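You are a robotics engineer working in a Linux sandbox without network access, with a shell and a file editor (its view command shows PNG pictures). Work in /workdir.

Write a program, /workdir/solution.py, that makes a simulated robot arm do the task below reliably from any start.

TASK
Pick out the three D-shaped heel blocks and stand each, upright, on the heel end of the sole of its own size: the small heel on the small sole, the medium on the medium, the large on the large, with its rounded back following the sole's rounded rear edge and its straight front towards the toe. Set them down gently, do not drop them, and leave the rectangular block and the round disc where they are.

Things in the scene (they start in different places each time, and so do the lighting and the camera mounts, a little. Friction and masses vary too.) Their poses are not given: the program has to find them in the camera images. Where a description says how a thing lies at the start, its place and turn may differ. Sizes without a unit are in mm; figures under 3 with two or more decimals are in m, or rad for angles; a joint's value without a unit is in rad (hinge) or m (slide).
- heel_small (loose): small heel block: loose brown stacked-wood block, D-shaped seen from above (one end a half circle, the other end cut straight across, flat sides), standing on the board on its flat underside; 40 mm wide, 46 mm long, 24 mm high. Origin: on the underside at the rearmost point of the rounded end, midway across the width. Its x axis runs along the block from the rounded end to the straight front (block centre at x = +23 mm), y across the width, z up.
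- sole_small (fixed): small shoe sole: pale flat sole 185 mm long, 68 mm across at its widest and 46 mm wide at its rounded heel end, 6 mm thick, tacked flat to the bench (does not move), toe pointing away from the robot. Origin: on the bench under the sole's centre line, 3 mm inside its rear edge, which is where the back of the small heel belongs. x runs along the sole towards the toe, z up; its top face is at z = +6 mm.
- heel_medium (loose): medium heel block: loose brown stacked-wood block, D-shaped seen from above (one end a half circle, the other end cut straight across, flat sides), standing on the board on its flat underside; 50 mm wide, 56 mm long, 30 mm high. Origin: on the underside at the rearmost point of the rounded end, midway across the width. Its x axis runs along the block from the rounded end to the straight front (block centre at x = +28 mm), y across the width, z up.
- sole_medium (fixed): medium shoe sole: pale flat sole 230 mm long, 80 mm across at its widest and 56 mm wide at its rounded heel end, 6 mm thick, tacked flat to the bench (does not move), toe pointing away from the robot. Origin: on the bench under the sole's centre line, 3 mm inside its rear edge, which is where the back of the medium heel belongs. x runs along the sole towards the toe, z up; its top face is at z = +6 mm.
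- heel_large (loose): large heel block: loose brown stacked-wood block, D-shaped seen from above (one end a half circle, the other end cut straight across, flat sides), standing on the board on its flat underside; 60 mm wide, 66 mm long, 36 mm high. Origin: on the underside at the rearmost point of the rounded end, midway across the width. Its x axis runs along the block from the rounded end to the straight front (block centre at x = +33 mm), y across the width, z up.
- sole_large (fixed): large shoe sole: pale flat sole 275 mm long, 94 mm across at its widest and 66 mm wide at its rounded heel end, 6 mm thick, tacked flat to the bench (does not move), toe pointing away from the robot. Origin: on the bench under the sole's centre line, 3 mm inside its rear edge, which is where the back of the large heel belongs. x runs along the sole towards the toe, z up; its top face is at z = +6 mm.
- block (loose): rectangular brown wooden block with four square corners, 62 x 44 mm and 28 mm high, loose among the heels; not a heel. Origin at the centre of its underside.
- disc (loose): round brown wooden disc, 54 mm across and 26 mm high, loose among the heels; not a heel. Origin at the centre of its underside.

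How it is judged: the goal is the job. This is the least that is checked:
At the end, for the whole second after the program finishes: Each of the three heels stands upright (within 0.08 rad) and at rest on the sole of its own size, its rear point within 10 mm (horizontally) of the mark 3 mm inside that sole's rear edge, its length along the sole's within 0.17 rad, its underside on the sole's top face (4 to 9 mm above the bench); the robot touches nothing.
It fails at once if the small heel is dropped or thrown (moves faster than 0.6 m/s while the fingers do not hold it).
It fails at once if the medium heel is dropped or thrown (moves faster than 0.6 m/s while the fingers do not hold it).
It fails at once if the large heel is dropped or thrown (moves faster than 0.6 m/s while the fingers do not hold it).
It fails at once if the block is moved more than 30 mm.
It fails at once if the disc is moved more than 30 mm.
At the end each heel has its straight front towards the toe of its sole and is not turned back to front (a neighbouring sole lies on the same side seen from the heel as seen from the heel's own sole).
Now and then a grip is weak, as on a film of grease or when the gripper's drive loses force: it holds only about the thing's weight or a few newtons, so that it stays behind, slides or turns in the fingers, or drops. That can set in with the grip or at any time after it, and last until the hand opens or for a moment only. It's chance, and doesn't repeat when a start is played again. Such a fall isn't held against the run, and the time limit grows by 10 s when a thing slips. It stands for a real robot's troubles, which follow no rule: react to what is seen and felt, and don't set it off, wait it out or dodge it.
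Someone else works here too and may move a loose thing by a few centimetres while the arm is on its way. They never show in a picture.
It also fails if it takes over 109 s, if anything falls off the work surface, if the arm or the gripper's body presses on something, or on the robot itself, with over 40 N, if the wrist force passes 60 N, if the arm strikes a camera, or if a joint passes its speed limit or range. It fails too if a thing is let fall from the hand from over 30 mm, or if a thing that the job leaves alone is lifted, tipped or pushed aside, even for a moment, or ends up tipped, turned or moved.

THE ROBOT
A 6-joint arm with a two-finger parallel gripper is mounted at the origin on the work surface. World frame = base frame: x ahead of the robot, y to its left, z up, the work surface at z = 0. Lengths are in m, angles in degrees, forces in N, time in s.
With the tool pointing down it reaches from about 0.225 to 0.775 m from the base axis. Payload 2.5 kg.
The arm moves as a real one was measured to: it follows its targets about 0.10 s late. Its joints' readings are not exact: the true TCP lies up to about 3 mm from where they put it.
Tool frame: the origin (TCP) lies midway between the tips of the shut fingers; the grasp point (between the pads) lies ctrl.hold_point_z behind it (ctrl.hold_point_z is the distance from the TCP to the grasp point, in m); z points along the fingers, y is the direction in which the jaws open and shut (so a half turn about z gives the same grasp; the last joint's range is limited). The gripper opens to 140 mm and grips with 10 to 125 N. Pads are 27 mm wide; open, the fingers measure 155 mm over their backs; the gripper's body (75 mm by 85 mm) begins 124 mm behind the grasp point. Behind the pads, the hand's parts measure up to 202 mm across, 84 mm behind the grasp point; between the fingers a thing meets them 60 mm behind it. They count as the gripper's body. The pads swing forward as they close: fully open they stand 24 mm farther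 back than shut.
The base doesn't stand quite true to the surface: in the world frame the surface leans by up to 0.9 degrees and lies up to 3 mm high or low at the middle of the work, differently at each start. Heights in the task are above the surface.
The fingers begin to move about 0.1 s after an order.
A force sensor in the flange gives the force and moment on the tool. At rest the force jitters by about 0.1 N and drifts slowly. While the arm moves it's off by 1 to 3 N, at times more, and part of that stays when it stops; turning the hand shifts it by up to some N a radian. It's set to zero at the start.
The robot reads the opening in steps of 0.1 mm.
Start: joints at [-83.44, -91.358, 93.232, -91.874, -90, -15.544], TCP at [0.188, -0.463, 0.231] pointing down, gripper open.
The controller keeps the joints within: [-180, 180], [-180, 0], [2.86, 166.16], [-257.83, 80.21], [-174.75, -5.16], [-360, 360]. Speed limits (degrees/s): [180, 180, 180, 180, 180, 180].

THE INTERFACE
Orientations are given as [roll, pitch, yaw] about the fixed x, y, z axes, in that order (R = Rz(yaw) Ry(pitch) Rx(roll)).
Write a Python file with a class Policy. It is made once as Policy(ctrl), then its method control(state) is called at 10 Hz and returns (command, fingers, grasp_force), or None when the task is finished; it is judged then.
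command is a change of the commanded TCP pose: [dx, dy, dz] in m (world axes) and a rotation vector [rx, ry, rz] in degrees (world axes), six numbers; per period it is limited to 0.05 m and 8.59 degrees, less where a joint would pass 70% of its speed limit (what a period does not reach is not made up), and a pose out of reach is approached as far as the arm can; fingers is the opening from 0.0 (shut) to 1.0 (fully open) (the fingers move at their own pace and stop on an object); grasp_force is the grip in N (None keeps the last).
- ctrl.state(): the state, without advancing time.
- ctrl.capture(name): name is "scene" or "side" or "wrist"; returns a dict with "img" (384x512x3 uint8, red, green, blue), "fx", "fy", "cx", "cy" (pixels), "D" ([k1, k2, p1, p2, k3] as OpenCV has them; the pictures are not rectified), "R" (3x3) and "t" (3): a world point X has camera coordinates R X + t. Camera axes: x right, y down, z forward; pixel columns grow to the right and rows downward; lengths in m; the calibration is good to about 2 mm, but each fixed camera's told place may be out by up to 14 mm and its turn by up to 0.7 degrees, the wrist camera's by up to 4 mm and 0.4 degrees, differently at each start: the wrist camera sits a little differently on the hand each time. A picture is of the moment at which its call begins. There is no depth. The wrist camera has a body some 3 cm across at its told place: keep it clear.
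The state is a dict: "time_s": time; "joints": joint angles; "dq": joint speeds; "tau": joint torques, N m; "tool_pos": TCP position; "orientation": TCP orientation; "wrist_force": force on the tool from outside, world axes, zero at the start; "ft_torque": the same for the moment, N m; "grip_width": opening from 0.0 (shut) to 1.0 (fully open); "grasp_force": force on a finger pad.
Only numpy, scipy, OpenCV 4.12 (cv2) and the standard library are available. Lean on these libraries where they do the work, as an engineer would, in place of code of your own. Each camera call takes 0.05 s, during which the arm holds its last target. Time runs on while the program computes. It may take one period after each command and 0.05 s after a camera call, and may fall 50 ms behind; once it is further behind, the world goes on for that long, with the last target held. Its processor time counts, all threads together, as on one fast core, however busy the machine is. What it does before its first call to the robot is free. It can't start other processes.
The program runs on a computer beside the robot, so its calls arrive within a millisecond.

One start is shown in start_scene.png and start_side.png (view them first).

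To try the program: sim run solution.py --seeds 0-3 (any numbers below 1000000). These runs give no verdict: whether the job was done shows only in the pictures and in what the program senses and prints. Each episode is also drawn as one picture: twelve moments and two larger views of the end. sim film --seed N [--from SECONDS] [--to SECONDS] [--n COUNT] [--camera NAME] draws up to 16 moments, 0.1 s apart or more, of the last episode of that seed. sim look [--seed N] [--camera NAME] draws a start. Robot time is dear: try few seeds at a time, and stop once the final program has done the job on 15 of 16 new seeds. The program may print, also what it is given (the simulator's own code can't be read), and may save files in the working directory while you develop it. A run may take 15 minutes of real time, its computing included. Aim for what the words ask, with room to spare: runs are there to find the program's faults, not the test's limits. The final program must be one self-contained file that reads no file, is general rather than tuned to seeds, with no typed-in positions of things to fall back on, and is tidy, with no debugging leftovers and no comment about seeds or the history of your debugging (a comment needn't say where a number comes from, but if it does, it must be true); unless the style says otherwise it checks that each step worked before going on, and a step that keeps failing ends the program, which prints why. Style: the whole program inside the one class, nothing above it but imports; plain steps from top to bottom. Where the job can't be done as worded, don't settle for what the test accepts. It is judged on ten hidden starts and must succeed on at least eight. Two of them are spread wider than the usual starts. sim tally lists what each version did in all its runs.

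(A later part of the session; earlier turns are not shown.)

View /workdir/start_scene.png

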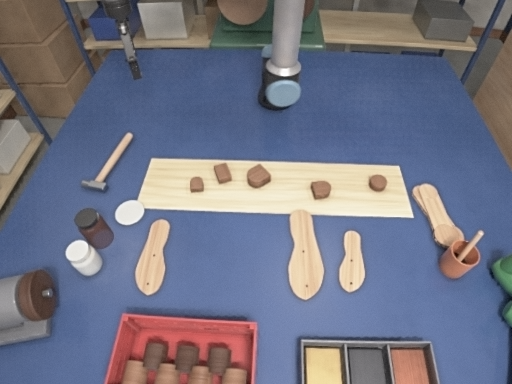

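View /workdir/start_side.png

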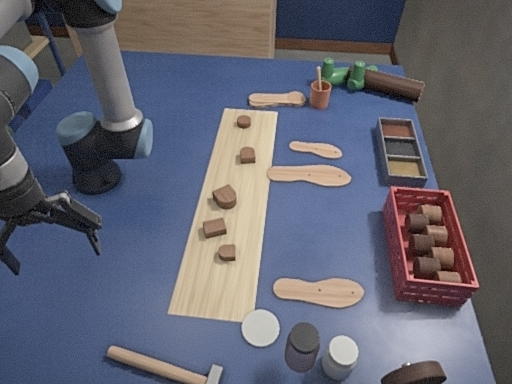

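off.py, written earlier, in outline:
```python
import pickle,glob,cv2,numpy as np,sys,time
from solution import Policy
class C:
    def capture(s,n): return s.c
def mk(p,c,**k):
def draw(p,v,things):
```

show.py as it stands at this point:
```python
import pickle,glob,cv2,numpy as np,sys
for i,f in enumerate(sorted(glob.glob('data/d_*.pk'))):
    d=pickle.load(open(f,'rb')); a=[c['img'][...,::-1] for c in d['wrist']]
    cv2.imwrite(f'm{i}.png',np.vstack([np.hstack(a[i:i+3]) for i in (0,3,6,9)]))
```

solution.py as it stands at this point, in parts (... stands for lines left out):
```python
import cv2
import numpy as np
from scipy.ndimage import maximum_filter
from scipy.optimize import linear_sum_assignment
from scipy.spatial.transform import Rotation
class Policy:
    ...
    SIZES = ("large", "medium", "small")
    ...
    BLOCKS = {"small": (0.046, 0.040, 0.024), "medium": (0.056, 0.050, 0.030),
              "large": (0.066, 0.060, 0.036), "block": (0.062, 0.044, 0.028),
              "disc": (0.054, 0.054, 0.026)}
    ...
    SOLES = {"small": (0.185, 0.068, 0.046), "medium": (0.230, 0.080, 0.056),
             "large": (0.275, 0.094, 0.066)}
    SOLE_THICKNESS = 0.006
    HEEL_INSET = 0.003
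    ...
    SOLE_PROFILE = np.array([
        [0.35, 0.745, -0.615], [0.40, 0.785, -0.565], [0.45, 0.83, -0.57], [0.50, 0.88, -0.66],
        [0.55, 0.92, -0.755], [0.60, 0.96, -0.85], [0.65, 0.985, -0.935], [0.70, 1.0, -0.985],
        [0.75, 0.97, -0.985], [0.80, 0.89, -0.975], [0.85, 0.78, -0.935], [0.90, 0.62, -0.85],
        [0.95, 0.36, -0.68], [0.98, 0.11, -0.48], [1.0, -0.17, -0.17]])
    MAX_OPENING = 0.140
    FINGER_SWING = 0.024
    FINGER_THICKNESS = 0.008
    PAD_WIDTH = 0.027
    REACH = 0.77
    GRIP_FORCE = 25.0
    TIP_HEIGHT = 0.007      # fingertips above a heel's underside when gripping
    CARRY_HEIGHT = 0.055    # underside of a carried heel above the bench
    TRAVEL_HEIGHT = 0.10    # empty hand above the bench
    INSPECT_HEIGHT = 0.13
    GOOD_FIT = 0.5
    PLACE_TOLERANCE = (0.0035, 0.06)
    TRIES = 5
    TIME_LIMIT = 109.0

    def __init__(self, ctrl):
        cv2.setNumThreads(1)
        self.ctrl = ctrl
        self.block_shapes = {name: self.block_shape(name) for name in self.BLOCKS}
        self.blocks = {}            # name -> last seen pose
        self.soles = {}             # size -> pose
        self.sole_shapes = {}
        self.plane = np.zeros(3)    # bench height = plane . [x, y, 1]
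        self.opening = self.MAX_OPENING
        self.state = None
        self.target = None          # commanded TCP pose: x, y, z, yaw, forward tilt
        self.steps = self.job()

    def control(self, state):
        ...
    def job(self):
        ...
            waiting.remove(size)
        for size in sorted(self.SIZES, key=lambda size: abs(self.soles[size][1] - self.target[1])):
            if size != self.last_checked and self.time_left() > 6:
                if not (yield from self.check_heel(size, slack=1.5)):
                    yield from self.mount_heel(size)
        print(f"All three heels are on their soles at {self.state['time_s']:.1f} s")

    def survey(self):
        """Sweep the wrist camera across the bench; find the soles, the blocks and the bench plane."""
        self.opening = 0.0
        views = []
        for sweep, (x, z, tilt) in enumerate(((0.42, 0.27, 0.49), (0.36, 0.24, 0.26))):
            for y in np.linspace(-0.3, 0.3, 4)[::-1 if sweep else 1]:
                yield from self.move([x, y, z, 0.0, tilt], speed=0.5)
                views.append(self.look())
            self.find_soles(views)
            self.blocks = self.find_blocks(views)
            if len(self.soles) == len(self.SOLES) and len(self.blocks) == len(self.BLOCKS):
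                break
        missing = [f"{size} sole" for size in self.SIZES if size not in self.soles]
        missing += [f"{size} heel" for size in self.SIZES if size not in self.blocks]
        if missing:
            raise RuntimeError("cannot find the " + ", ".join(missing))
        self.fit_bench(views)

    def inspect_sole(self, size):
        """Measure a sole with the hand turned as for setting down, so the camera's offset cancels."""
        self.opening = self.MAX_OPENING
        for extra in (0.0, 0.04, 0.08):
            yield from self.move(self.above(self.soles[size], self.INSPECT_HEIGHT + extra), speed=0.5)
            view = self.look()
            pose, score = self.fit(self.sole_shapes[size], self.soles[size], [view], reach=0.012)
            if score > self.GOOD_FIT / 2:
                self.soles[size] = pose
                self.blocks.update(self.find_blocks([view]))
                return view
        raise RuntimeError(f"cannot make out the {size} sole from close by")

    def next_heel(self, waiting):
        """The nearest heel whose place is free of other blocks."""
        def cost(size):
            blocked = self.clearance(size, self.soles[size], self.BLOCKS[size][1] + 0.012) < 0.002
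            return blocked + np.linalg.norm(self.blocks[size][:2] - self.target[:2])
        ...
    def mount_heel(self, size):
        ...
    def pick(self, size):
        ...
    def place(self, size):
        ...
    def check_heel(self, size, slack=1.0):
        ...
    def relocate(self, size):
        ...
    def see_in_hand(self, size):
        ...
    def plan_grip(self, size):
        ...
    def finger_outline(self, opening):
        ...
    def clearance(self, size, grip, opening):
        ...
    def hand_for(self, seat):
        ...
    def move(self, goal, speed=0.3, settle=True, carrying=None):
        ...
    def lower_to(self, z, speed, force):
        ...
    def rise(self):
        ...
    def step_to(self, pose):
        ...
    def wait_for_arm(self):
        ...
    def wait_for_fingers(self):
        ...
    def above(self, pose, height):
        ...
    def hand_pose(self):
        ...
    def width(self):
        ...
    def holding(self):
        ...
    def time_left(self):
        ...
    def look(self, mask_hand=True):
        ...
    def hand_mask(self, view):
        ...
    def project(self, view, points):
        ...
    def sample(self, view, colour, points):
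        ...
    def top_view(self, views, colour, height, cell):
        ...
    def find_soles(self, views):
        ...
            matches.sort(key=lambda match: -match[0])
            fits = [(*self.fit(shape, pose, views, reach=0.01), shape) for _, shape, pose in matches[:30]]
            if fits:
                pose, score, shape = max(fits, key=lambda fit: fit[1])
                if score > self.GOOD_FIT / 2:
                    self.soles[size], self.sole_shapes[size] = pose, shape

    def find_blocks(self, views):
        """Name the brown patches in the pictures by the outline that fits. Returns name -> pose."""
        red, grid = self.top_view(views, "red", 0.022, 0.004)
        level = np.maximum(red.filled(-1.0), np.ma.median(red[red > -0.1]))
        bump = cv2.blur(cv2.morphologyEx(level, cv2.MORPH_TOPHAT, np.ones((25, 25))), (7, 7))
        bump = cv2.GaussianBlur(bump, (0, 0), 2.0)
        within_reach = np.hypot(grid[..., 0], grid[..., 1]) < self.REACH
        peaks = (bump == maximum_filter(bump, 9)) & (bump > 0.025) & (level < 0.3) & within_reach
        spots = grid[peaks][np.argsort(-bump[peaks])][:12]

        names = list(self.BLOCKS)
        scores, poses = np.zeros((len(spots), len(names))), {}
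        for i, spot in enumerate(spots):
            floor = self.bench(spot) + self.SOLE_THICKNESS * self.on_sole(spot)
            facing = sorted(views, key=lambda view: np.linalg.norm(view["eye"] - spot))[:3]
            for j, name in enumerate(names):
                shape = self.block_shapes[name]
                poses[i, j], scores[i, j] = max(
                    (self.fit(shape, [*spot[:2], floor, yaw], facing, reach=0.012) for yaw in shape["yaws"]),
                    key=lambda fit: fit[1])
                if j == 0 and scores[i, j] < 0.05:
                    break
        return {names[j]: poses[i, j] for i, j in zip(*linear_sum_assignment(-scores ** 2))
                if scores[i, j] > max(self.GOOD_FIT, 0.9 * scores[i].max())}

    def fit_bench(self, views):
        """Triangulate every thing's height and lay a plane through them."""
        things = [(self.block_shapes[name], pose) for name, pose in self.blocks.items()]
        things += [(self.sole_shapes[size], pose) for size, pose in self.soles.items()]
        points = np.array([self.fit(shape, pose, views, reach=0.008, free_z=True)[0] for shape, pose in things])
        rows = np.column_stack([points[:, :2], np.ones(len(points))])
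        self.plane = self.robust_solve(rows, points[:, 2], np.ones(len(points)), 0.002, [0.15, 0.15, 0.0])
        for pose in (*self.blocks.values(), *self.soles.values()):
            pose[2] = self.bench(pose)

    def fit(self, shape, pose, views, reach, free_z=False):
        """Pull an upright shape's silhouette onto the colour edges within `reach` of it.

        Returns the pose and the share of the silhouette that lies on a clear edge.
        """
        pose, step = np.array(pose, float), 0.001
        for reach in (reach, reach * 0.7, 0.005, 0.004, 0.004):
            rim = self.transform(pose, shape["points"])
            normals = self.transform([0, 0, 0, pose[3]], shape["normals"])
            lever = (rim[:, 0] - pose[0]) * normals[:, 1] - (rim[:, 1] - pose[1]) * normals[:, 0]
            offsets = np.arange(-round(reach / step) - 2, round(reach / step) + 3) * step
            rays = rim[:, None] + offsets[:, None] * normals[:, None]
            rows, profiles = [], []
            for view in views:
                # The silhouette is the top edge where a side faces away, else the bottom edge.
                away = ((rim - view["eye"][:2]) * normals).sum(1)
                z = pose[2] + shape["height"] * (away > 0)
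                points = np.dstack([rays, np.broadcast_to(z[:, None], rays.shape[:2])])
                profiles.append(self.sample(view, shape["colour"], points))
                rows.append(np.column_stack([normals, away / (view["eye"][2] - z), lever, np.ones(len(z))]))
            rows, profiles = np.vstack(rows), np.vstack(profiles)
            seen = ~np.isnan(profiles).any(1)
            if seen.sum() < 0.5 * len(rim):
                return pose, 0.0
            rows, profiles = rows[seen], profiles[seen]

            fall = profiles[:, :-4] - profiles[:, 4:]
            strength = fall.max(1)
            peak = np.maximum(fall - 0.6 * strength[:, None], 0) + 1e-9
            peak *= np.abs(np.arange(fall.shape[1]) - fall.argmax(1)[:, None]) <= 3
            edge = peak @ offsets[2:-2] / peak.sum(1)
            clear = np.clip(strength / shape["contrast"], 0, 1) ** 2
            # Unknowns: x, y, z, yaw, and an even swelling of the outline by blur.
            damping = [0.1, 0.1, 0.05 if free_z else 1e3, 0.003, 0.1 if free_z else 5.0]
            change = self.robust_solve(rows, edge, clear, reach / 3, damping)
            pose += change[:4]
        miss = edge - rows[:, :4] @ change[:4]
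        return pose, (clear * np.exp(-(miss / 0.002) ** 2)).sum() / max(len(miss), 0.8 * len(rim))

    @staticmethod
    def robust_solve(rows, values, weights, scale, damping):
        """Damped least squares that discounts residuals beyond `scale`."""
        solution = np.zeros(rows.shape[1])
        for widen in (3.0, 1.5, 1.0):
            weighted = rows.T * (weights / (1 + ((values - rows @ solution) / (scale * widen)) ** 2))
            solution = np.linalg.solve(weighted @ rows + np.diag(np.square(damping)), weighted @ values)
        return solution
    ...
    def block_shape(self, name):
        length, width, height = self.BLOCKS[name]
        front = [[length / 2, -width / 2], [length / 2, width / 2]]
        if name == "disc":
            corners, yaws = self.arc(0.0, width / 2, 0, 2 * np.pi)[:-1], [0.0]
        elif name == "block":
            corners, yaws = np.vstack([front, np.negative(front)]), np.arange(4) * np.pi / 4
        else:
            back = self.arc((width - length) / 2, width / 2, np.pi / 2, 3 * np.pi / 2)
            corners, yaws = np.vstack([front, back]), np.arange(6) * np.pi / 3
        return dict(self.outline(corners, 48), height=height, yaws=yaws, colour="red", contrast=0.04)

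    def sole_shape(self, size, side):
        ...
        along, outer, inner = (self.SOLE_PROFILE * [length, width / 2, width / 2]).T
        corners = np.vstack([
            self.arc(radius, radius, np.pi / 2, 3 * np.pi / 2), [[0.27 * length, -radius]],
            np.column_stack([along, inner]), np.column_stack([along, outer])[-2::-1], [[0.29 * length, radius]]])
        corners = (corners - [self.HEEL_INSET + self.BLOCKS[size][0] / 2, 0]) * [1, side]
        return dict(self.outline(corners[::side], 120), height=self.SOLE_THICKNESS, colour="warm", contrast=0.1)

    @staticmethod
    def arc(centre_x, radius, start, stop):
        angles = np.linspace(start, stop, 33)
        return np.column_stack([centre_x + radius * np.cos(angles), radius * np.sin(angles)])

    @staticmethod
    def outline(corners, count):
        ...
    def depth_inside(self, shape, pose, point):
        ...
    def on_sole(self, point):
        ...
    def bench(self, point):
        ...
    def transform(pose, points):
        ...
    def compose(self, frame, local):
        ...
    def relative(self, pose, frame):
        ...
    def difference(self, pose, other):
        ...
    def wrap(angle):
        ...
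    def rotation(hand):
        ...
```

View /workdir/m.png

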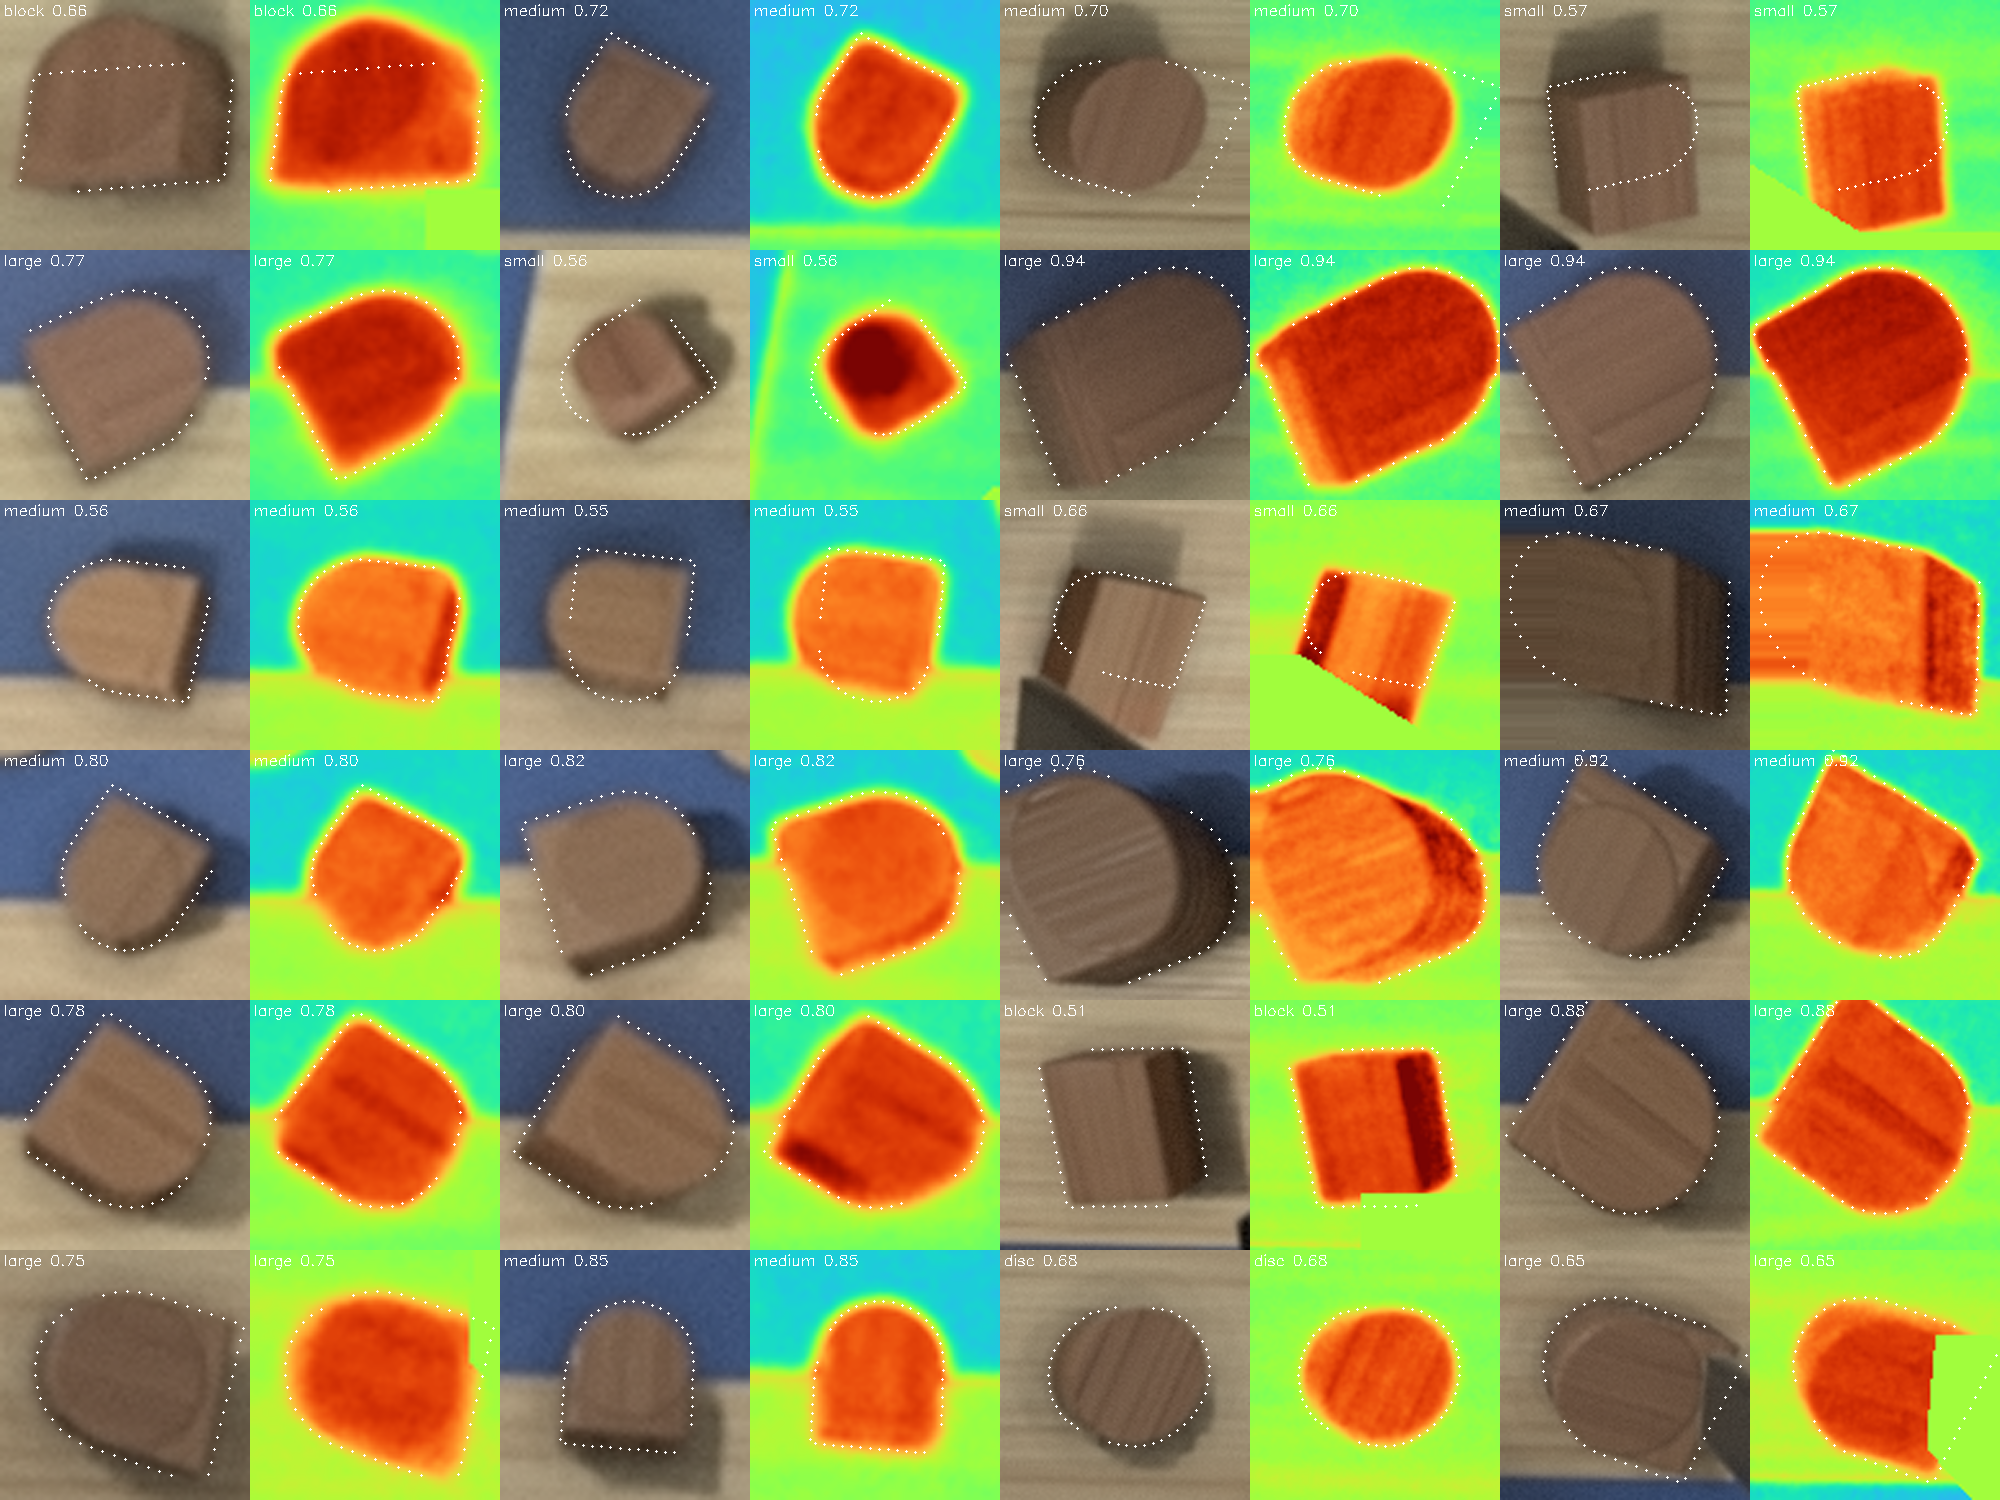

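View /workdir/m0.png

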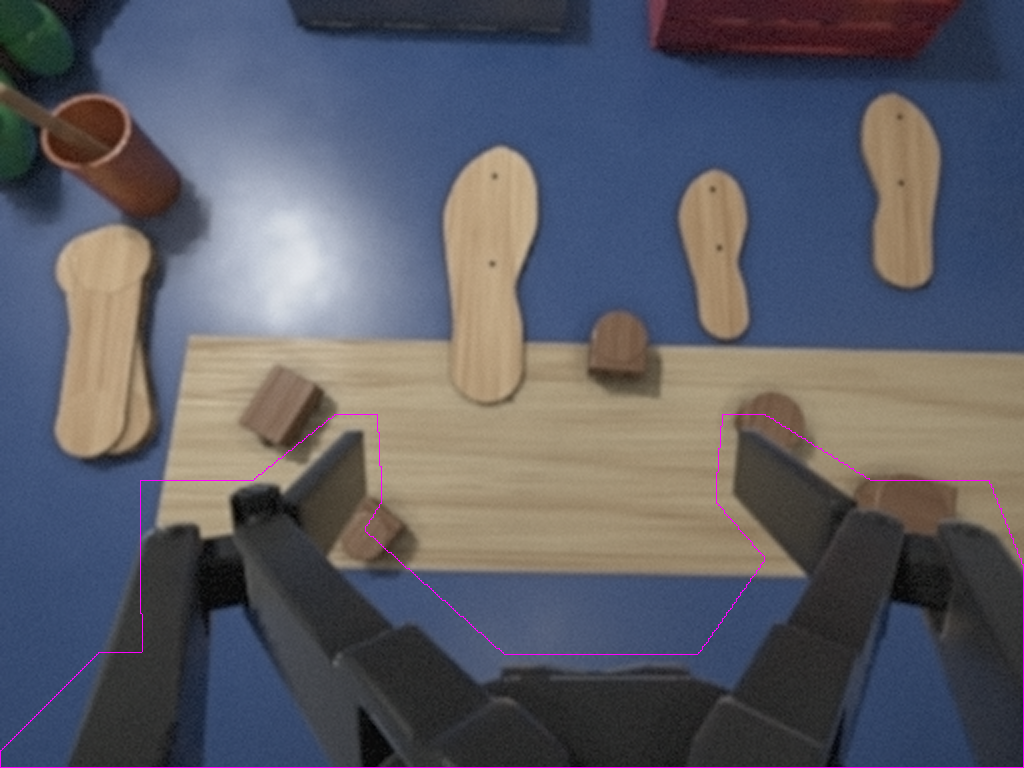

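```bash
cd /workdir; python3 - <<'E'
s=open('solution.py').read()
a=s.index("    def find_blocks"); b=s.index("    def fit_bench")
s=s[:a]+'''    def find_blocks(self, views):
        """Name the brown patches in the pictures by the outline that fits. Returns name -> pose."""
        red, grid = self.top_view(views, "red", 0.022, 0.004)
        level = np.maximum(red.filled(-1.0), np.ma.median(red[red > -0.1]))
        bump = cv2.blur(cv2.morphologyEx(level, cv2.MORPH_TOPHAT, np.ones((25, 25))), (7, 7))
        bump = cv2.GaussianBlur(bump, (0, 0), 3.0)
        within_reach = np.hypot(grid[..., 0], grid[..., 1]) < self.REACH
        peaks = (bump == maximum_filter(bump, 9)) & (bump > 0.018) & (level < 0.3) & within_reach
        spots = grid[peaks][np.argsort(-bump[peaks])][:14]

        names = list(self.BLOCKS)
        scores, poses = np.zeros((len(spots), len(names))), {}
        for i, spot in enumerate(spots):
            near = [name not in self.blocks or np.linalg.norm(self.blocks[name][:2] - spot[:2]) < 0.15
                    for name in names]
            facing = self.views_of(spot, views)[:2]
            if not facing or not any(near):
                continue
            floor = self.bench(spot) + self.SOLE_THICKNESS * self.on_sole(spot)
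            for j, name in enumerate(names):
                shape = self.block_shapes[name]
                poses[i, j], scores[i, j] = max(
                    (self.fit(shape, [*spot[:2], floor, yaw], facing, reach=0.014) for yaw in shape["yaws"]),
                    key=lambda fit: fit[1])
            self.dbg.append((spot,scores[i].copy()))
            scores[i] *= near & (scores[i] > max(self.GOOD_FIT, 0.85 * scores[i].max()))
        return {names[j]: poses[i, j] for i, j in zip(*linear_sum_assignment(-scores)) if scores[i, j] > 0}

    def views_of(self, spot, views):
        """The views that show a block at this spot, the least hidden and then the nearest first."""
        ring = np.column_stack([self.arc(0.0, 0.035, 0, 2 * np.pi), np.zeros(33)]) + spot
        hidden = [np.isnan(self.sample(view, "red", ring[None])).mean() for view in views]
        order = np.argsort([2 * share + np.linalg.norm(view["eye"] - spot) for share, view in zip(hidden, views)])
        return [views[i] for i in order if hidden[i] < min(0.6, min(hidden) + 0.1)]

'''+s[b:]
a=s.index("            rows, profiles = [], []"); b=s.index("    @staticmethod\n    def robust_solve")
s=s[:a]+'''            rows, profiles = [], []
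            for view in views:
                # The silhouette is the top edge where a side faces away, else the bottom edge.
                away = ((rim - view["eye"][:2]) * normals).sum(1)
                z = pose[2] + shape["height"] * (away > 0)
                points = np.dstack([rays, np.broadcast_to(z[:, None], rays.shape[:2])])
                profile = self.sample(view, shape["colour"], points)
                # Capping at the shape's own colour flattens the grain and the edges within it.
                inner = profile[:, 0][~np.isnan(profile[:, 0])]
                profiles.append(np.minimum(profile, np.sort(inner)[len(inner) // 2] if len(inner) else 0.0))
                rows.append(np.column_stack([normals, away / (view["eye"][2] - z), lever, np.ones(len(z))]))
            rows, profiles = np.vstack(rows), np.vstack(profiles)
            fall = profiles[:, :-4] - profiles[:, 4:]
            seen = ~np.isnan(fall[:, fall.shape[1] // 2])
            if seen.sum() < 0.5 * len(rim):
                return pose, 0.0
            rows, fall = rows[seen], np.nan_to_num(fall[seen])

            strength = fall.max(1)
            peak = np.maximum(fall - 0.6 * strength[:, None], 0) + 1e-9
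            peak *= np.abs(np.arange(fall.shape[1]) - fall.argmax(1)[:, None]) <= 3
            edge = peak @ offsets[2:-2] / peak.sum(1)
            clear = np.clip(strength / shape["contrast"], 0, 1) ** 2
            # Unknowns: x, y, z, yaw, and an even swelling of the outline by blur.
            damping = [0.1, 0.1, 0.05 if free_z else 1e3, 0.003, 0.1 if free_z else 2.0]
            change = self.robust_solve(rows, edge, clear, reach / 3, damping)
            pose += change[:4]
        pixel = (views[0]["eye"][2] - pose[2]) / views[0]["fx"]
        change[4] = np.clip(change[4], -pixel, 0.3 * pixel)
        miss = (edge - rows @ change) / (0.001 + 0.7 * pixel)
        return pose, (clear * np.exp(-miss ** 2)).sum() / max(len(miss), 0.95 * len(rim))

'''+s[b:]
s=s.replace("np.arange(6) * np.pi / 3","np.arange(8) * np.pi / 4").replace("self.state = None\n","self.state = None\n        self.dbg=[]\n")
open('solution.py','w').write(s)
E
cat > off3.py <<'E'
from off import *
np.set_printoptions(precision=2)
for f in sorted(glob.glob('data/d_*.pk')):
    d=pickle.load(open(f,'rb')); p=Policy(C()); V=[mk(p,c) for c in d['wrist']]
    p.find_soles(V[:4]); t=time.time(); p.blocks=p.find_blocks(V[:4]); print(f,list(p.blocks),time.time()-t)
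    for a,s in p.dbg: print('  ',a[:2],s)
    p.fit_bench(V[:4])
    for v in V[4:9]:
        p.dbg=[]; t=time.time(); b=p.find_blocks([v]); print('     view',list(b),'%.2f'%(time.time()-t))
        for a,s in p.dbg: print('        ',a[:2],s)
E
OMP_NUM_THREADS=1 python3 off3.py
```

```text
data/d_352061.pk ['large', 'medium', 'block', 'disc'] 0.6810145378112793
   [0.46 0.27] [0.17 0.39 0.74 0.41 0.3 ]
   [0.61 0.1 ] [0.18 0.83 0.73 0.55 0.51]
   [ 0.42 -0.33] [0.62 0.55 0.63 0.92 0.39]
   [ 0.48 -0.2 ] [0.58 0.73 0.35 0.33 0.82]
   [0.38 0.45] [0.47 0.58 0.4  0.38 0.43]
   [ 0.69 -0.06] [0.2  0.21 0.23 0.18 0.15]
   [0.69 0.28] [0.28 0.37 0.41 0.26 0.17]
   [ 0.67 -0.17] [0.13 0.19 0.23 0.15 0.12]
   [0.55 0.49] [0.22 0.28 0.33 0.29 0.08]
   [ 0.46 -0.57] [0.4  0.37 0.34 0.43 0.22]
   [ 0.29 -0.11] [0. 0. 0. 0. 0.]
   [ 0.29 -0.19] [0.   0.01 0.01 0.   0.  ]
     view ['large', 'medium', 'small'] 0.21
         [0.45 0.26] [0.39 0.29 0.9  0.68 0.06]
         [0.6  0.11] [0.36 0.54 0.27 0.28 0.5 ]
         [0.54 0.48] [0.25 0.38 0.31 0.23 0.14]
         [0.6 0.3] [0.57 0.49 0.18 0.38 0.48]
         [0.4  0.44] [0. 0. 0. 0. 0.]
     view ['large', 'medium', 'small'] 0.26
         [0.46 0.26] [0.33 0.46 0.82 0.38 0.28]
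         [0.6 0.1] [0.36 0.59 0.33 0.26 0.56]
         [0.39 0.42] [0.57 0.32 0.21 0.21 0.17]
         [ 0.59 -0.03] [0.43 0.32 0.43 0.54 0.28]
         [0.6  0.29] [0.54 0.42 0.31 0.29 0.37]
     view ['large', 'disc', 'medium'] 0.21
         [0.46 0.25] [0.43 0.46 0.56 0.47 0.19]
         [ 0.48 -0.2 ] [0.29 0.46 0.43 0.25 0.84]
         [0.6  0.09] [0.33 0.6  0.34 0.3  0.56]
         [ 0.59 -0.04] [0.28 0.47 0.38 0.27 0.48]
         [ 0.6  -0.16] [0.42 0.38 0.04 0.24 0.39]
     view ['block', 'disc', 'medium'] 0.22
         [ 0.42 -0.33] [0.56 0.49 0.41 0.81 0.27]
         [ 0.48 -0.2 ] [0.33 0.58 0.31 0.24 0.83]
         [0.6  0.08] [0.29 0.19 0.01 0.04 0.  ]
         [ 0.59 -0.05] [0.4  0.59 0.43 0.35 0.44]
         [ 0.6  -0.18] [0.32 0.31 0.33 0.27 0.23]
         [ 0.29 -0.16] [0. 0. 0. 0. 0.]
     view ['disc', 'block'] 0.19
         [ 0.48 -0.2 ] [0.35 0.56 0.34 0.24 0.83]
         [ 0.42 -0.34] [0.57 0.39 0.56 0.85 0.2 ]
         [ 0.59 -0.07] [0.34 0.26 0.21 0.34 0.  ]
         [ 0.6  -0.18] [0.35 0.37 0.24 0.24 0.38]
data/d_390944.pk ['large', 'medium', 'disc', 'small', 'block'] 0.5794322490692139
   [ 0.56 -0.12] [0.3  0.39 0.77 0.55 0.2 ]
   [0.43 0.04] [0.4  0.95 0.59 0.46 0.71]
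   [0.42 0.19] [0.54 0.72 0.48 0.3  0.84]
   [0.49 0.37] [0.82 0.54 0.17 0.43 0.66]
   [ 0.46 -0.29] [0.5  0.45 0.59 0.56 0.34]
   [0.68 0.26] [0.19 0.16 0.22 0.13 0.15]
   [0.48 0.48] [0.3  0.39 0.54 0.33 0.29]
   [ 0.67 -0.18] [0.27 0.42 0.36 0.28 0.39]
   [ 0.46 -0.6 ] [0.31 0.25 0.11 0.34 0.05]
   [0.64 0.1 ] [0.26 0.25 0.32 0.2  0.25]
   [0.35 0.03] [0.14 0.16 0.19 0.1  0.06]
     view ['small', 'disc'] 0.19
         [0.49 0.37] [0.92 0.35 0.26 0.46 0.28]
         [0.42 0.06] [0.34 0.33 0.01 0.29 0.  ]
         [0.44 0.19] [0.4  0.52 0.39 0.24 0.62]
         [0.48 0.48] [0.34 0.35 0.53 0.33 0.31]
         [0.56 0.28] [0.22 0.19 0.31 0.21 0.14]
     view ['small', 'disc', 'medium'] 0.23
         [0.5  0.37] [0.91 0.43 0.29 0.44 0.23]
         [0.42 0.19] [0.29 0.56 0.42 0.26 0.94]
         [0.44 0.03] [0.43 0.61 0.32 0.34 0.37]
         [0.56 0.26] [0.24 0.31 0.22 0.11 0.06]
         [0.53 0.27] [0.28 0.46 0.22 0.19 0.41]
         [ 0.55 -0.08] [0.17 0.1  0.   0.11 0.03]
     view ['large', 'disc', 'medium'] 0.16
         [ 0.56 -0.12] [0.37 0.24 0.94 0.29 0.08]
         [0.43 0.18] [0.3  0.43 0.42 0.28 0.92]
         [0.43 0.03] [0.23 0.97 0.32 0.31 0.53]
         [0.52 0.25] [0.26 0.01 0.15 0.21 0.  ]
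         [0.3  0.24] [0. 0. 0. 0. 0.]
     view ['large', 'medium', 'block'] 0.17
         [ 0.56 -0.12] [0.29 0.16 0.93 0.26 0.07]
         [0.43 0.04] [0.18 0.95 0.33 0.41 0.54]
         [ 0.46 -0.29] [0.57 0.37 0.62 0.94 0.17]
         [0.3 0.1] [0. 0. 0. 0. 0.]
         [ 0.42 -0.14] [0.06 0.04 0.03 0.04 0.02]
     view ['large', 'block'] 0.12
         [ 0.56 -0.12] [0.39 0.34 0.95 0.39 0.31]
         [ 0.47 -0.29] [0.61 0.51 0.65 0.97 0.17]
         [ 0.42 -0.14] [0.04 0.03 0.02 0.02 0.02]
data/d_391753.pk ['medium', 'block', 'large', 'disc', 'small'] 0.58742356300354
   [0.58 0.08] [0.15 0.63 0.69 0.42 0.46]
   [ 0.42 -0.14] [0.6  0.52 0.6  0.88 0.37]
   [ 0.54 -0.09] [0.33 0.22 0.62 0.41 0.06]
   [ 0.48 -0.27] [0.49 0.56 0.31 0.27 0.63]
   [0.41 0.37] [0.8  0.62 0.16 0.41 0.6 ]
   [0.64 0.24] [0.26 0.21 0.22 0.18 0.14]
   [0.54 0.49] [0.16 0.22 0.26 0.22 0.07]
   [ 0.49 -0.55] [0.37 0.37 0.31 0.42 0.2 ]
   [ 0.37 -0.4 ] [0.44 0.45 0.45 0.48 0.26]
   [ 0.56 -0.44] [0.2  0.16 0.25 0.16 0.11]
   [0.36 0.02] [0.27 0.27 0.27 0.29 0.14]
     view ['medium', 'small'] 0.08
         [0.56 0.1 ] [0.37 0.55 0.28 0.33 0.46]
         [0.42 0.36] [0.66 0.43 0.33 0.37 0.24]
     view ['small', 'medium'] 0.14
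         [0.42 0.36] [0.91 0.54 0.46 0.45 0.35]
         [0.57 0.08] [0.2  0.91 0.36 0.37 0.38]
         [ 0.53 -0.06] [0.22 0.27 0.2  0.24 0.1 ]
     view ['medium', 'block', 'large'] 0.19
         [0.58 0.08] [0.24 0.94 0.38 0.4  0.41]
         [ 0.44 -0.14] [0.58 0.5  0.43 0.63 0.29]
         [ 0.54 -0.1 ] [0.42 0.19 0.81 0.67 0.04]
         [0.58 0.22] [0.28 0.25 0.22 0.29 0.  ]
         [ 0.48 -0.24] [0.01 0.01 0.01 0.01 0.01]
     view ['medium', 'disc', 'block', 'large'] 0.19
         [0.58 0.06] [0.18 0.66 0.49 0.2  0.37]
         [ 0.48 -0.27] [0.21 0.62 0.31 0.28 0.97]
         [ 0.42 -0.15] [0.56 0.51 0.63 0.91 0.31]
         [ 0.54 -0.09] [0.42 0.17 0.91 0.64 0.03]
     view ['block', 'large', 'disc'] 0.14
         [ 0.43 -0.15] [0.59 0.5  0.57 0.88 0.27]
         [ 0.54 -0.11] [0.45 0.45 0.92 0.58 0.28]
         [ 0.48 -0.28] [0.18 0.52 0.37 0.23 0.98]
data/d_398887.pk ['medium', 'large', 'block', 'disc'] 0.5837438106536865
   [ 0.57 -0.03] [0.25 0.63 0.59 0.49 0.48]
   [0.56 0.22] [0.29 0.3  0.57 0.31 0.23]
   [ 0.39 -0.19] [0.57 0.49 0.58 0.87 0.34]
   [ 0.5  -0.27] [0.43 0.39 0.22 0.24 0.51]
   [0.49 0.08] [0.47 0.31 0.03 0.25 0.41]
   [0.72 0.14] [0.19 0.2  0.22 0.16 0.08]
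   [ 0.59 -0.17] [0.15 0.22 0.33 0.21 0.04]
   [0.55 0.5 ] [0.25 0.2  0.27 0.27 0.07]
   [ 0.3  -0.11] [0.   0.01 0.   0.   0.  ]
   [ 0.3  -0.19] [0. 0. 0. 0. 0.]
   [0.48 0.46] [0.33 0.36 0.42 0.31 0.34]
   [ 0.3 -0. ] [0. 0. 0. 0. 0.]
   [0.73 0.03] [0.13 0.16 0.22 0.16 0.07]
   [ 0.3 -0.3] [0.   0.   0.01 0.   0.  ]
     view ['large', 'small'] 0.13
         [0.55 0.22] [0.31 0.17 0.95 0.22 0.22]
         [0.49 0.09] [0.89 0.44 0.26 0.42 0.27]
         [0.56 0.49] [0.22 0.35 0.26 0.17 0.16]
         [0.29 0.23] [0.16 0.   0.   0.   0.  ]
     view ['medium', 'large', 'small'] 0.12
         [ 0.56 -0.03] [0.27 0.93 0.43 0.41 0.49]
         [0.56 0.22] [0.29 0.21 0.93 0.31 0.06]
         [0.49 0.08] [0.95 0.31 0.03 0.42 0.34]
     view ['large', 'medium', 'small'] 0.25
         [0.56 0.2 ] [0.33 0.38 0.73 0.29 0.23]
         [ 0.57 -0.04] [0.12 0.81 0.38 0.38 0.55]
         [ 0.41 -0.18] [0.48 0.35 0.15 0.31 0.21]
         [0.49 0.08] [0.96 0.37 0.03 0.4  0.3 ]
         [ 0.5  -0.24] [0.01 0.01 0.01 0.   0.01]
         [ 0.58 -0.16] [0.31 0.43 0.24 0.23 0.3 ]
         [ 0.51 -0.16] [0.06 0.04 0.15 0.04 0.04]
     view ['medium', 'block', 'disc', 'small'] 0.27
         [ 0.57 -0.04] [0.24 0.89 0.42 0.26 0.52]
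         [ 0.39 -0.19] [0.56 0.38 0.64 0.91 0.3 ]
         [ 0.5  -0.28] [0.3  0.54 0.28 0.24 0.94]
         [0.5  0.06] [0.94 0.37 0.03 0.5  0.38]
         [ 0.58 -0.18] [0.26 0.29 0.34 0.32 0.13]
         [ 0.51 -0.18] [0.04 0.05 0.1  0.03 0.04]
     view ['medium', 'disc'] 0.19
         [ 0.57 -0.06] [0.51 0.53 0.43 0.36 0.  ]
         [ 0.51 -0.28] [0.23 0.55 0.33 0.21 0.94]
         [ 0.43 -0.21] [0.26 0.04 0.02 0.03 0.02]
         [ 0.58 -0.18] [0.3  0.36 0.28 0.24 0.2 ]
         [ 0.52 -0.19] [0.04 0.04 0.06 0.03 0.02]
data/d_402959.pk ['large', 'disc', 'block'] 0.7555065155029297
   [ 0.55 -0.14] [0.38 0.31 0.69 0.48 0.09]
   [0.51 0.28] [0.46 0.47 0.38 0.44 0.45]
   [ 0.44 -0.28] [0.55 0.71 0.5  0.3  0.98]
   [0.41 0.22] [0.63 0.43 0.59 0.9  0.32]
   [0.45 0.11] [0.45 0.41 0.05 0.29 0.46]
   [ 0.68 -0.32] [0.13 0.14 0.24 0.1  0.12]
   [0.75 0.08] [0.3  0.26 0.23 0.23 0.26]
   [0.73 0.19] [0.28 0.28 0.33 0.26 0.3 ]
   [0.64 0.1 ] [0.25 0.43 0.45 0.28 0.2 ]
   [0.64 0.21] [0.4  0.33 0.4  0.35 0.34]
   [0.48 0.49] [0.31 0.35 0.32 0.33 0.31]
   [0.36 0.01] [0.23 0.25 0.25 0.27 0.11]
   [ 0.36 -0.4 ] [0.43 0.43 0.44 0.46 0.25]
   [0.54 0.02] [0.13 0.14 0.13 0.14 0.08]
     view ['medium', 'block', 'small'] 0.33
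         [0.5  0.28] [0.24 0.97 0.38 0.47 0.46]
         [0.42 0.22] [0.51 0.51 0.51 0.68 0.25]
         [0.44 0.12] [0.95 0.39 0.04 0.51 0.32]
         [0.48 0.48] [0.31 0.41 0.46 0.31 0.32]
         [0.58 0.5 ] [0.23 0.31 0.25 0.24 0.09]
         [0.59 0.12] [0.45 0.36 0.28 0.48 0.37]
         [0.61 0.22] [0.26 0.   0.01 0.01 0.  ]
     view ['medium', 'block', 'small'] 0.21
         [0.51 0.28] [0.27 0.96 0.34 0.46 0.5 ]
         [0.41 0.21] [0.59 0.49 0.48 0.72 0.11]
         [0.46 0.11] [0.95 0.43 0.03 0.42 0.3 ]
         [0.59 0.12] [0.32 0.52 0.41 0.27 0.41]
     view ['large', 'block', 'small', 'medium'] 0.22
         [ 0.55 -0.14] [0.43 0.23 0.86 0.54 0.06]
         [0.42 0.2 ] [0.59 0.53 0.45 0.83 0.24]
         [0.51 0.25] [0.51 0.48 0.02 0.45 0.  ]
         [0.46 0.1 ] [0.97 0.28 0.03 0.42 0.29]
         [0.6 0.1] [0.41 0.54 0.41 0.3  0.47]
         [ 0.44 -0.25] [0.01 0.   0.   0.   0.  ]
     view ['large', 'disc', 'small'] 0.20
         [ 0.55 -0.14] [0.39 0.22 0.87 0.64 0.04]
         [ 0.44 -0.29] [0.27 0.51 0.36 0.26 0.95]
         [0.47 0.09] [0.93 0.45 0.07 0.41 0.23]
         [ 0.54 -0.3 ] [0.29 0.43 0.25 0.18 0.17]
         [0.6  0.08] [0.01 0.01 0.01 0.01 0.01]
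     view ['large', 'disc'] 0.13
         [ 0.55 -0.15] [0.37 0.28 0.9  0.33 0.17]
         [ 0.45 -0.29] [0.24 0.58 0.41 0.23 0.96]
         [ 0.54 -0.31] [0.22 0.21 0.39 0.23 0.21]
data/d_414262.pk ['large', 'medium', 'disc', 'block', 'small'] 1.0314817428588867
   [ 0.4  -0.22] [0.15 0.4  0.79 0.53 0.3 ]
   [0.55 0.02] [0.27 0.73 0.54 0.38 0.58]
   [ 0.48 -0.12] [0.57 0.73 0.49 0.29 0.93]
   [0.49 0.32] [0.49 0.5  0.49 0.7  0.36]
   [ 0.68 -0.08] [0.24 0.26 0.39 0.25 0.07]
   [0.38 0.25] [0.86 0.6  0.26 0.37 0.77]
   [0.52 0.5 ] [0.33 0.21 0.3  0.25 0.14]
   [0.48 0.46] [0.34 0.38 0.51 0.34 0.34]
   [0.67 0.16] [0.26 0.22 0.2  0.25 0.14]
   [0.6  0.15] [0.23 0.23 0.25 0.26 0.09]
   [ 0.47 -0.57] [0.25 0.28 0.23 0.32 0.17]
     view ['block', 'small'] 0.24
         [0.49 0.32] [0.6  0.49 0.64 0.9  0.17]
         [0.37 0.26] [0.89 0.36 0.24 0.38 0.37]
         [0.58 0.16] [0.26 0.45 0.25 0.13 0.23]
     view ['medium', 'block'] 0.28
         [0.55 0.02] [0.3  0.87 0.36 0.35 0.45]
         [0.49 0.32] [0.59 0.51 0.5  0.82 0.22]
         [ 0.48 -0.09] [0.01 0.   0.   0.01 0.  ]
         [0.57 0.15] [0.25 0.16 0.36 0.28 0.06]
         [ 0.59 -0.06] [0. 0. 0. 0. 0.]
         [0.38 0.23] [0.27 0.22 0.17 0.19 0.12]
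     view ['disc', 'medium', 'small'] 0.37
         [ 0.41 -0.23] [0.29 0.39 0.48 0.24 0.32]
         [ 0.48 -0.12] [0.33 0.55 0.32 0.28 0.89]
         [0.55 0.02] [0.17 0.89 0.41 0.3  0.43]
         [0.38 0.25] [0.81 0.41 0.22 0.38 0.25]
         [ 0.59 -0.09] [0.63 0.34 0.38 0.42 0.41]
         [0.58 0.14] [0.24 0.38 0.23 0.28 0.06]
     view ['large', 'medium', 'disc'] 0.33
         [ 0.4  -0.22] [0.35 0.46 0.64 0.29 0.24]
         [0.55 0.01] [0.17 0.85 0.48 0.43 0.42]
         [ 0.48 -0.12] [0.21 0.57 0.4  0.23 0.96]
         [ 0.59 -0.1 ] [0.45 0.44 0.35 0.5  0.42]
         [0.54 0.1 ] [0.16 0.05 0.04 0.08 0.1 ]
     view ['large', 'disc'] 0.29
         [ 0.4  -0.24] [0.46 0.29 0.66 0.62 0.14]
         [ 0.48 -0.12] [0.31 0.5  0.28 0.27 0.91]
         [ 0.59 -0.1 ] [0.41 0.43 0.24 0.25 0.41]
         [ 0.4  -0.11] [0.01 0.01 0.01 0.01 0.  ]
```

```bash
cd /workdir; python3 - <<'E'
s=open('solution.py').read()
a=s.index("    def survey"); b=s.index("    def inspect_sole")
s=s[:a]+'''    def survey(self):
        """Sweep the bench from high up for the soles, then from lower down for the blocks."""
        self.opening = 0.0
        high, low = [], []
        for x, z, tilt in ((0.42, 0.27, 0.49), (0.52, 0.22, 0.35)):
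            high += yield from self.sweep(x, z, tilt, np.linspace(-0.27, 0.27, 3))
            self.find_soles(high)
            if len(self.soles) == len(self.SOLES):
                break
        else:
            raise RuntimeError(f"not all soles were found, only {list(self.soles)}")
        self.fit_bench(high, low)

        for x, z, tilt in ((0.39, 0.13, 0.23), (0.48, 0.13, 0.23), (0.33, 0.11, 0.0)):
            low += yield from self.sweep(x, z, tilt, np.linspace(-0.32, 0.32, 5))
            self.blocks.update(self.find_blocks(low[-5:]))
            if len(self.blocks) == len(self.BLOCKS):
                break
        if not all(size in self.blocks for size in self.SIZES):
            raise RuntimeError(f"not all heels were found, only {list(self.blocks)}")
        self.fit_bench(high + low, low)

    def sweep(self, x, z, tilt, stations):
        """Take a picture at each station across the bench, beginning at the nearer end."""
        views = []
        for y in stations[::-1 if self.target[1] > 0 else 1]:
            yield from self.move([x, y, z, 0.0, tilt], speed=0.5)
            views.append(self.look())
        return views

'''+s[b:]
s=s.replace('''    def fit_bench(self, views):''','''    def fit_bench(self, sole_views, block_views):''')
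s=s.replace('''        things = [(self.block_shapes[name], pose) for name, pose in self.blocks.items()]
        things += [(self.sole_shapes[size], pose) for size, pose in self.soles.items()]
        points = np.array([self.fit(shape, pose, views, reach=0.008, free_z=True)[0] for shape, pose in things])
''','''        things = [(self.block_shapes[name], pose, block_views) for name, pose in self.blocks.items()]
        things += [(self.sole_shapes[size], pose, sole_views) for size, pose in self.soles.items()]
        points = np.array([self.fit(*thing, reach=0.008, free_z=True)[0] for thing in things])
''')
s=s.replace("GOOD_FIT = 0.5","GOOD_FIT = 0.68").replace("            self.dbg.append((spot,scores[i].copy()))\n","").replace("        self.dbg=[]\n","")
s=s.replace("facing, reach=0.014) for yaw in shape[\"yaws\"]),","facing, reach=0.014, free_z=len(facing) > 1)\n                     for yaw in shape[\"yaws\"]),")
s=s.replace("            scores[i] *= near","                poses[i, j][2] = floor\n            scores[i] *= near")
s=s.replace("0.05 if free_z else 1e3, 0.003, 0.1 if free_z else 2.0]","0.3 if free_z else 1e3, 0.003, 1.5]")
open('solution.py','w').write(s)
E
cat > wrap.txt <<'E'

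import pickle
Base=Policy
class Policy(Base):
    def __init__(s,ctrl):
        super().__init__(ctrl); s.V=[]; s.L=[]; s.tr=[]
        np.set_printoptions(precision=1,suppress=True,linewidth=200); s.U=np.array([1e3,1e3,1e3,57.3])
    def P(s,*a): s.L.append('%5.1f '%s.state['time_s']+' '.join(map(str,a)))
    def look(s,**k):
        v=super().look(**k); s.V.append(dict({a:b for a,b in v.items() if a not in('red','warm')},st=s.state,k=k,blocks=dict(s.blocks),soles=dict(s.soles),plane=s.plane.copy())); return v
    def find_blocks(s,views):
        r=super().find_blocks(views); s.V[-1]['found']={n:q.copy() for n,q in r.items()}
        s.P('v%d'%(len(s.V)-1),*['%s %s %.2f'%(n,q*s.U,s.fit(s.block_shapes[n],q,s.views_of(q[:3],views)[:1],.005)[1]) for n,q in r.items()]); return r
    def fit_bench(s,*a):
        super().fit_bench(*a); s.P('plane',s.plane*1e3,{n:q*s.U for n,q in s.soles.items()})
    def see_in_hand(s,n):
        a=s.in_hand.copy(); super().see_in_hand(n); q=s.compose(s.hand_pose()[:4],s.in_hand); s.V[-1]['found']={n:q}
        s.P('v%d'%(len(s.V)-1),'inhand',n,a*s.U,s.in_hand*s.U,'w %.1f'%(s.width()*1e3))
    def lower_to(s,z,**k):
        r=yield from super().lower_to(z,**k); s.P('lower',r,'z-goal %.1f'%((s.target[2]-z)*1e3)); return r
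    def control(s,st):
        r=super().control(st); s.tr.append(np.r_[st['time_s'],st['tool_pos'],st['wrist_force'],st['grip_width']*.14,st['grasp_force'],s.target[2]])
        if r is None:
            name='data/r_%d.pk'%int(abs(s.ctrl.capture('scene')['t'][1])*1e6); print(name)
            pickle.dump(dict(V=s.V,L=s.L,tr=np.array(s.tr),shapes=s.sole_shapes),open(name,'wb'))
        return r
E
cat > go.sh <<'E'
cat solution.py wrap.txt > dev.py; sim run dev.py --seeds $1
E
cat > log.py <<'E'
from off import *
d=pickle.load(open(f'data/r_{sys.argv[1]}.pk','rb')); print('\n'.join(d['L']))
if len(sys.argv)>2:
    p=Policy(C()); p.sole_shapes=d['shapes']; ims=[]
    for i in eval(sys.argv[2]):
        c=d['V'][i]; v=mk(p,c,**c['k']); p.soles=d['V'][min(i+1,len(d['V'])-1)]['soles']
        im=draw(p,v,allth(p,c.get('found',{}))); cv2.putText(im,str(i),(5,30),0,1,(255,255,255),2); ims.append(im[60:660,180:860])
    ims+=[ims[0]*0]*(-len(ims)%3)
    cv2.imwrite('m.png',np.vstack([np.hstack(ims[i:i+3]) for i in range(0,len(ims),3)]))
E
sh go.sh 1
```

```text
seed 1: ran (62.03 s, 4.33 s of it while the program computed)
  peaks (forces smoothed over 0.04 s; joint_speed as a share of its limit): {'wrist_N': 15.89, 'joint_speed': 0.59}
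  printed:
    The large heel is 1.3 mm and 0.6 deg from its place at 31.7 s
    The small heel is 0.4 mm and 0.1 deg from its place at 45.1 s
    The medium heel is 0.6 mm and 2.3 deg from its place at 58.0 s
    The small heel is 0.5 mm and 1.2 deg from its place at 59.3 s
    The large heel is 1.3 mm and 0.3 deg from its place at 60.5 s
    All three heels are on their soles at 60.5 s
    data/r_390944.pk
seed 1 drawn, picture: /workdir/pics/film_8_1.png
1 run
```

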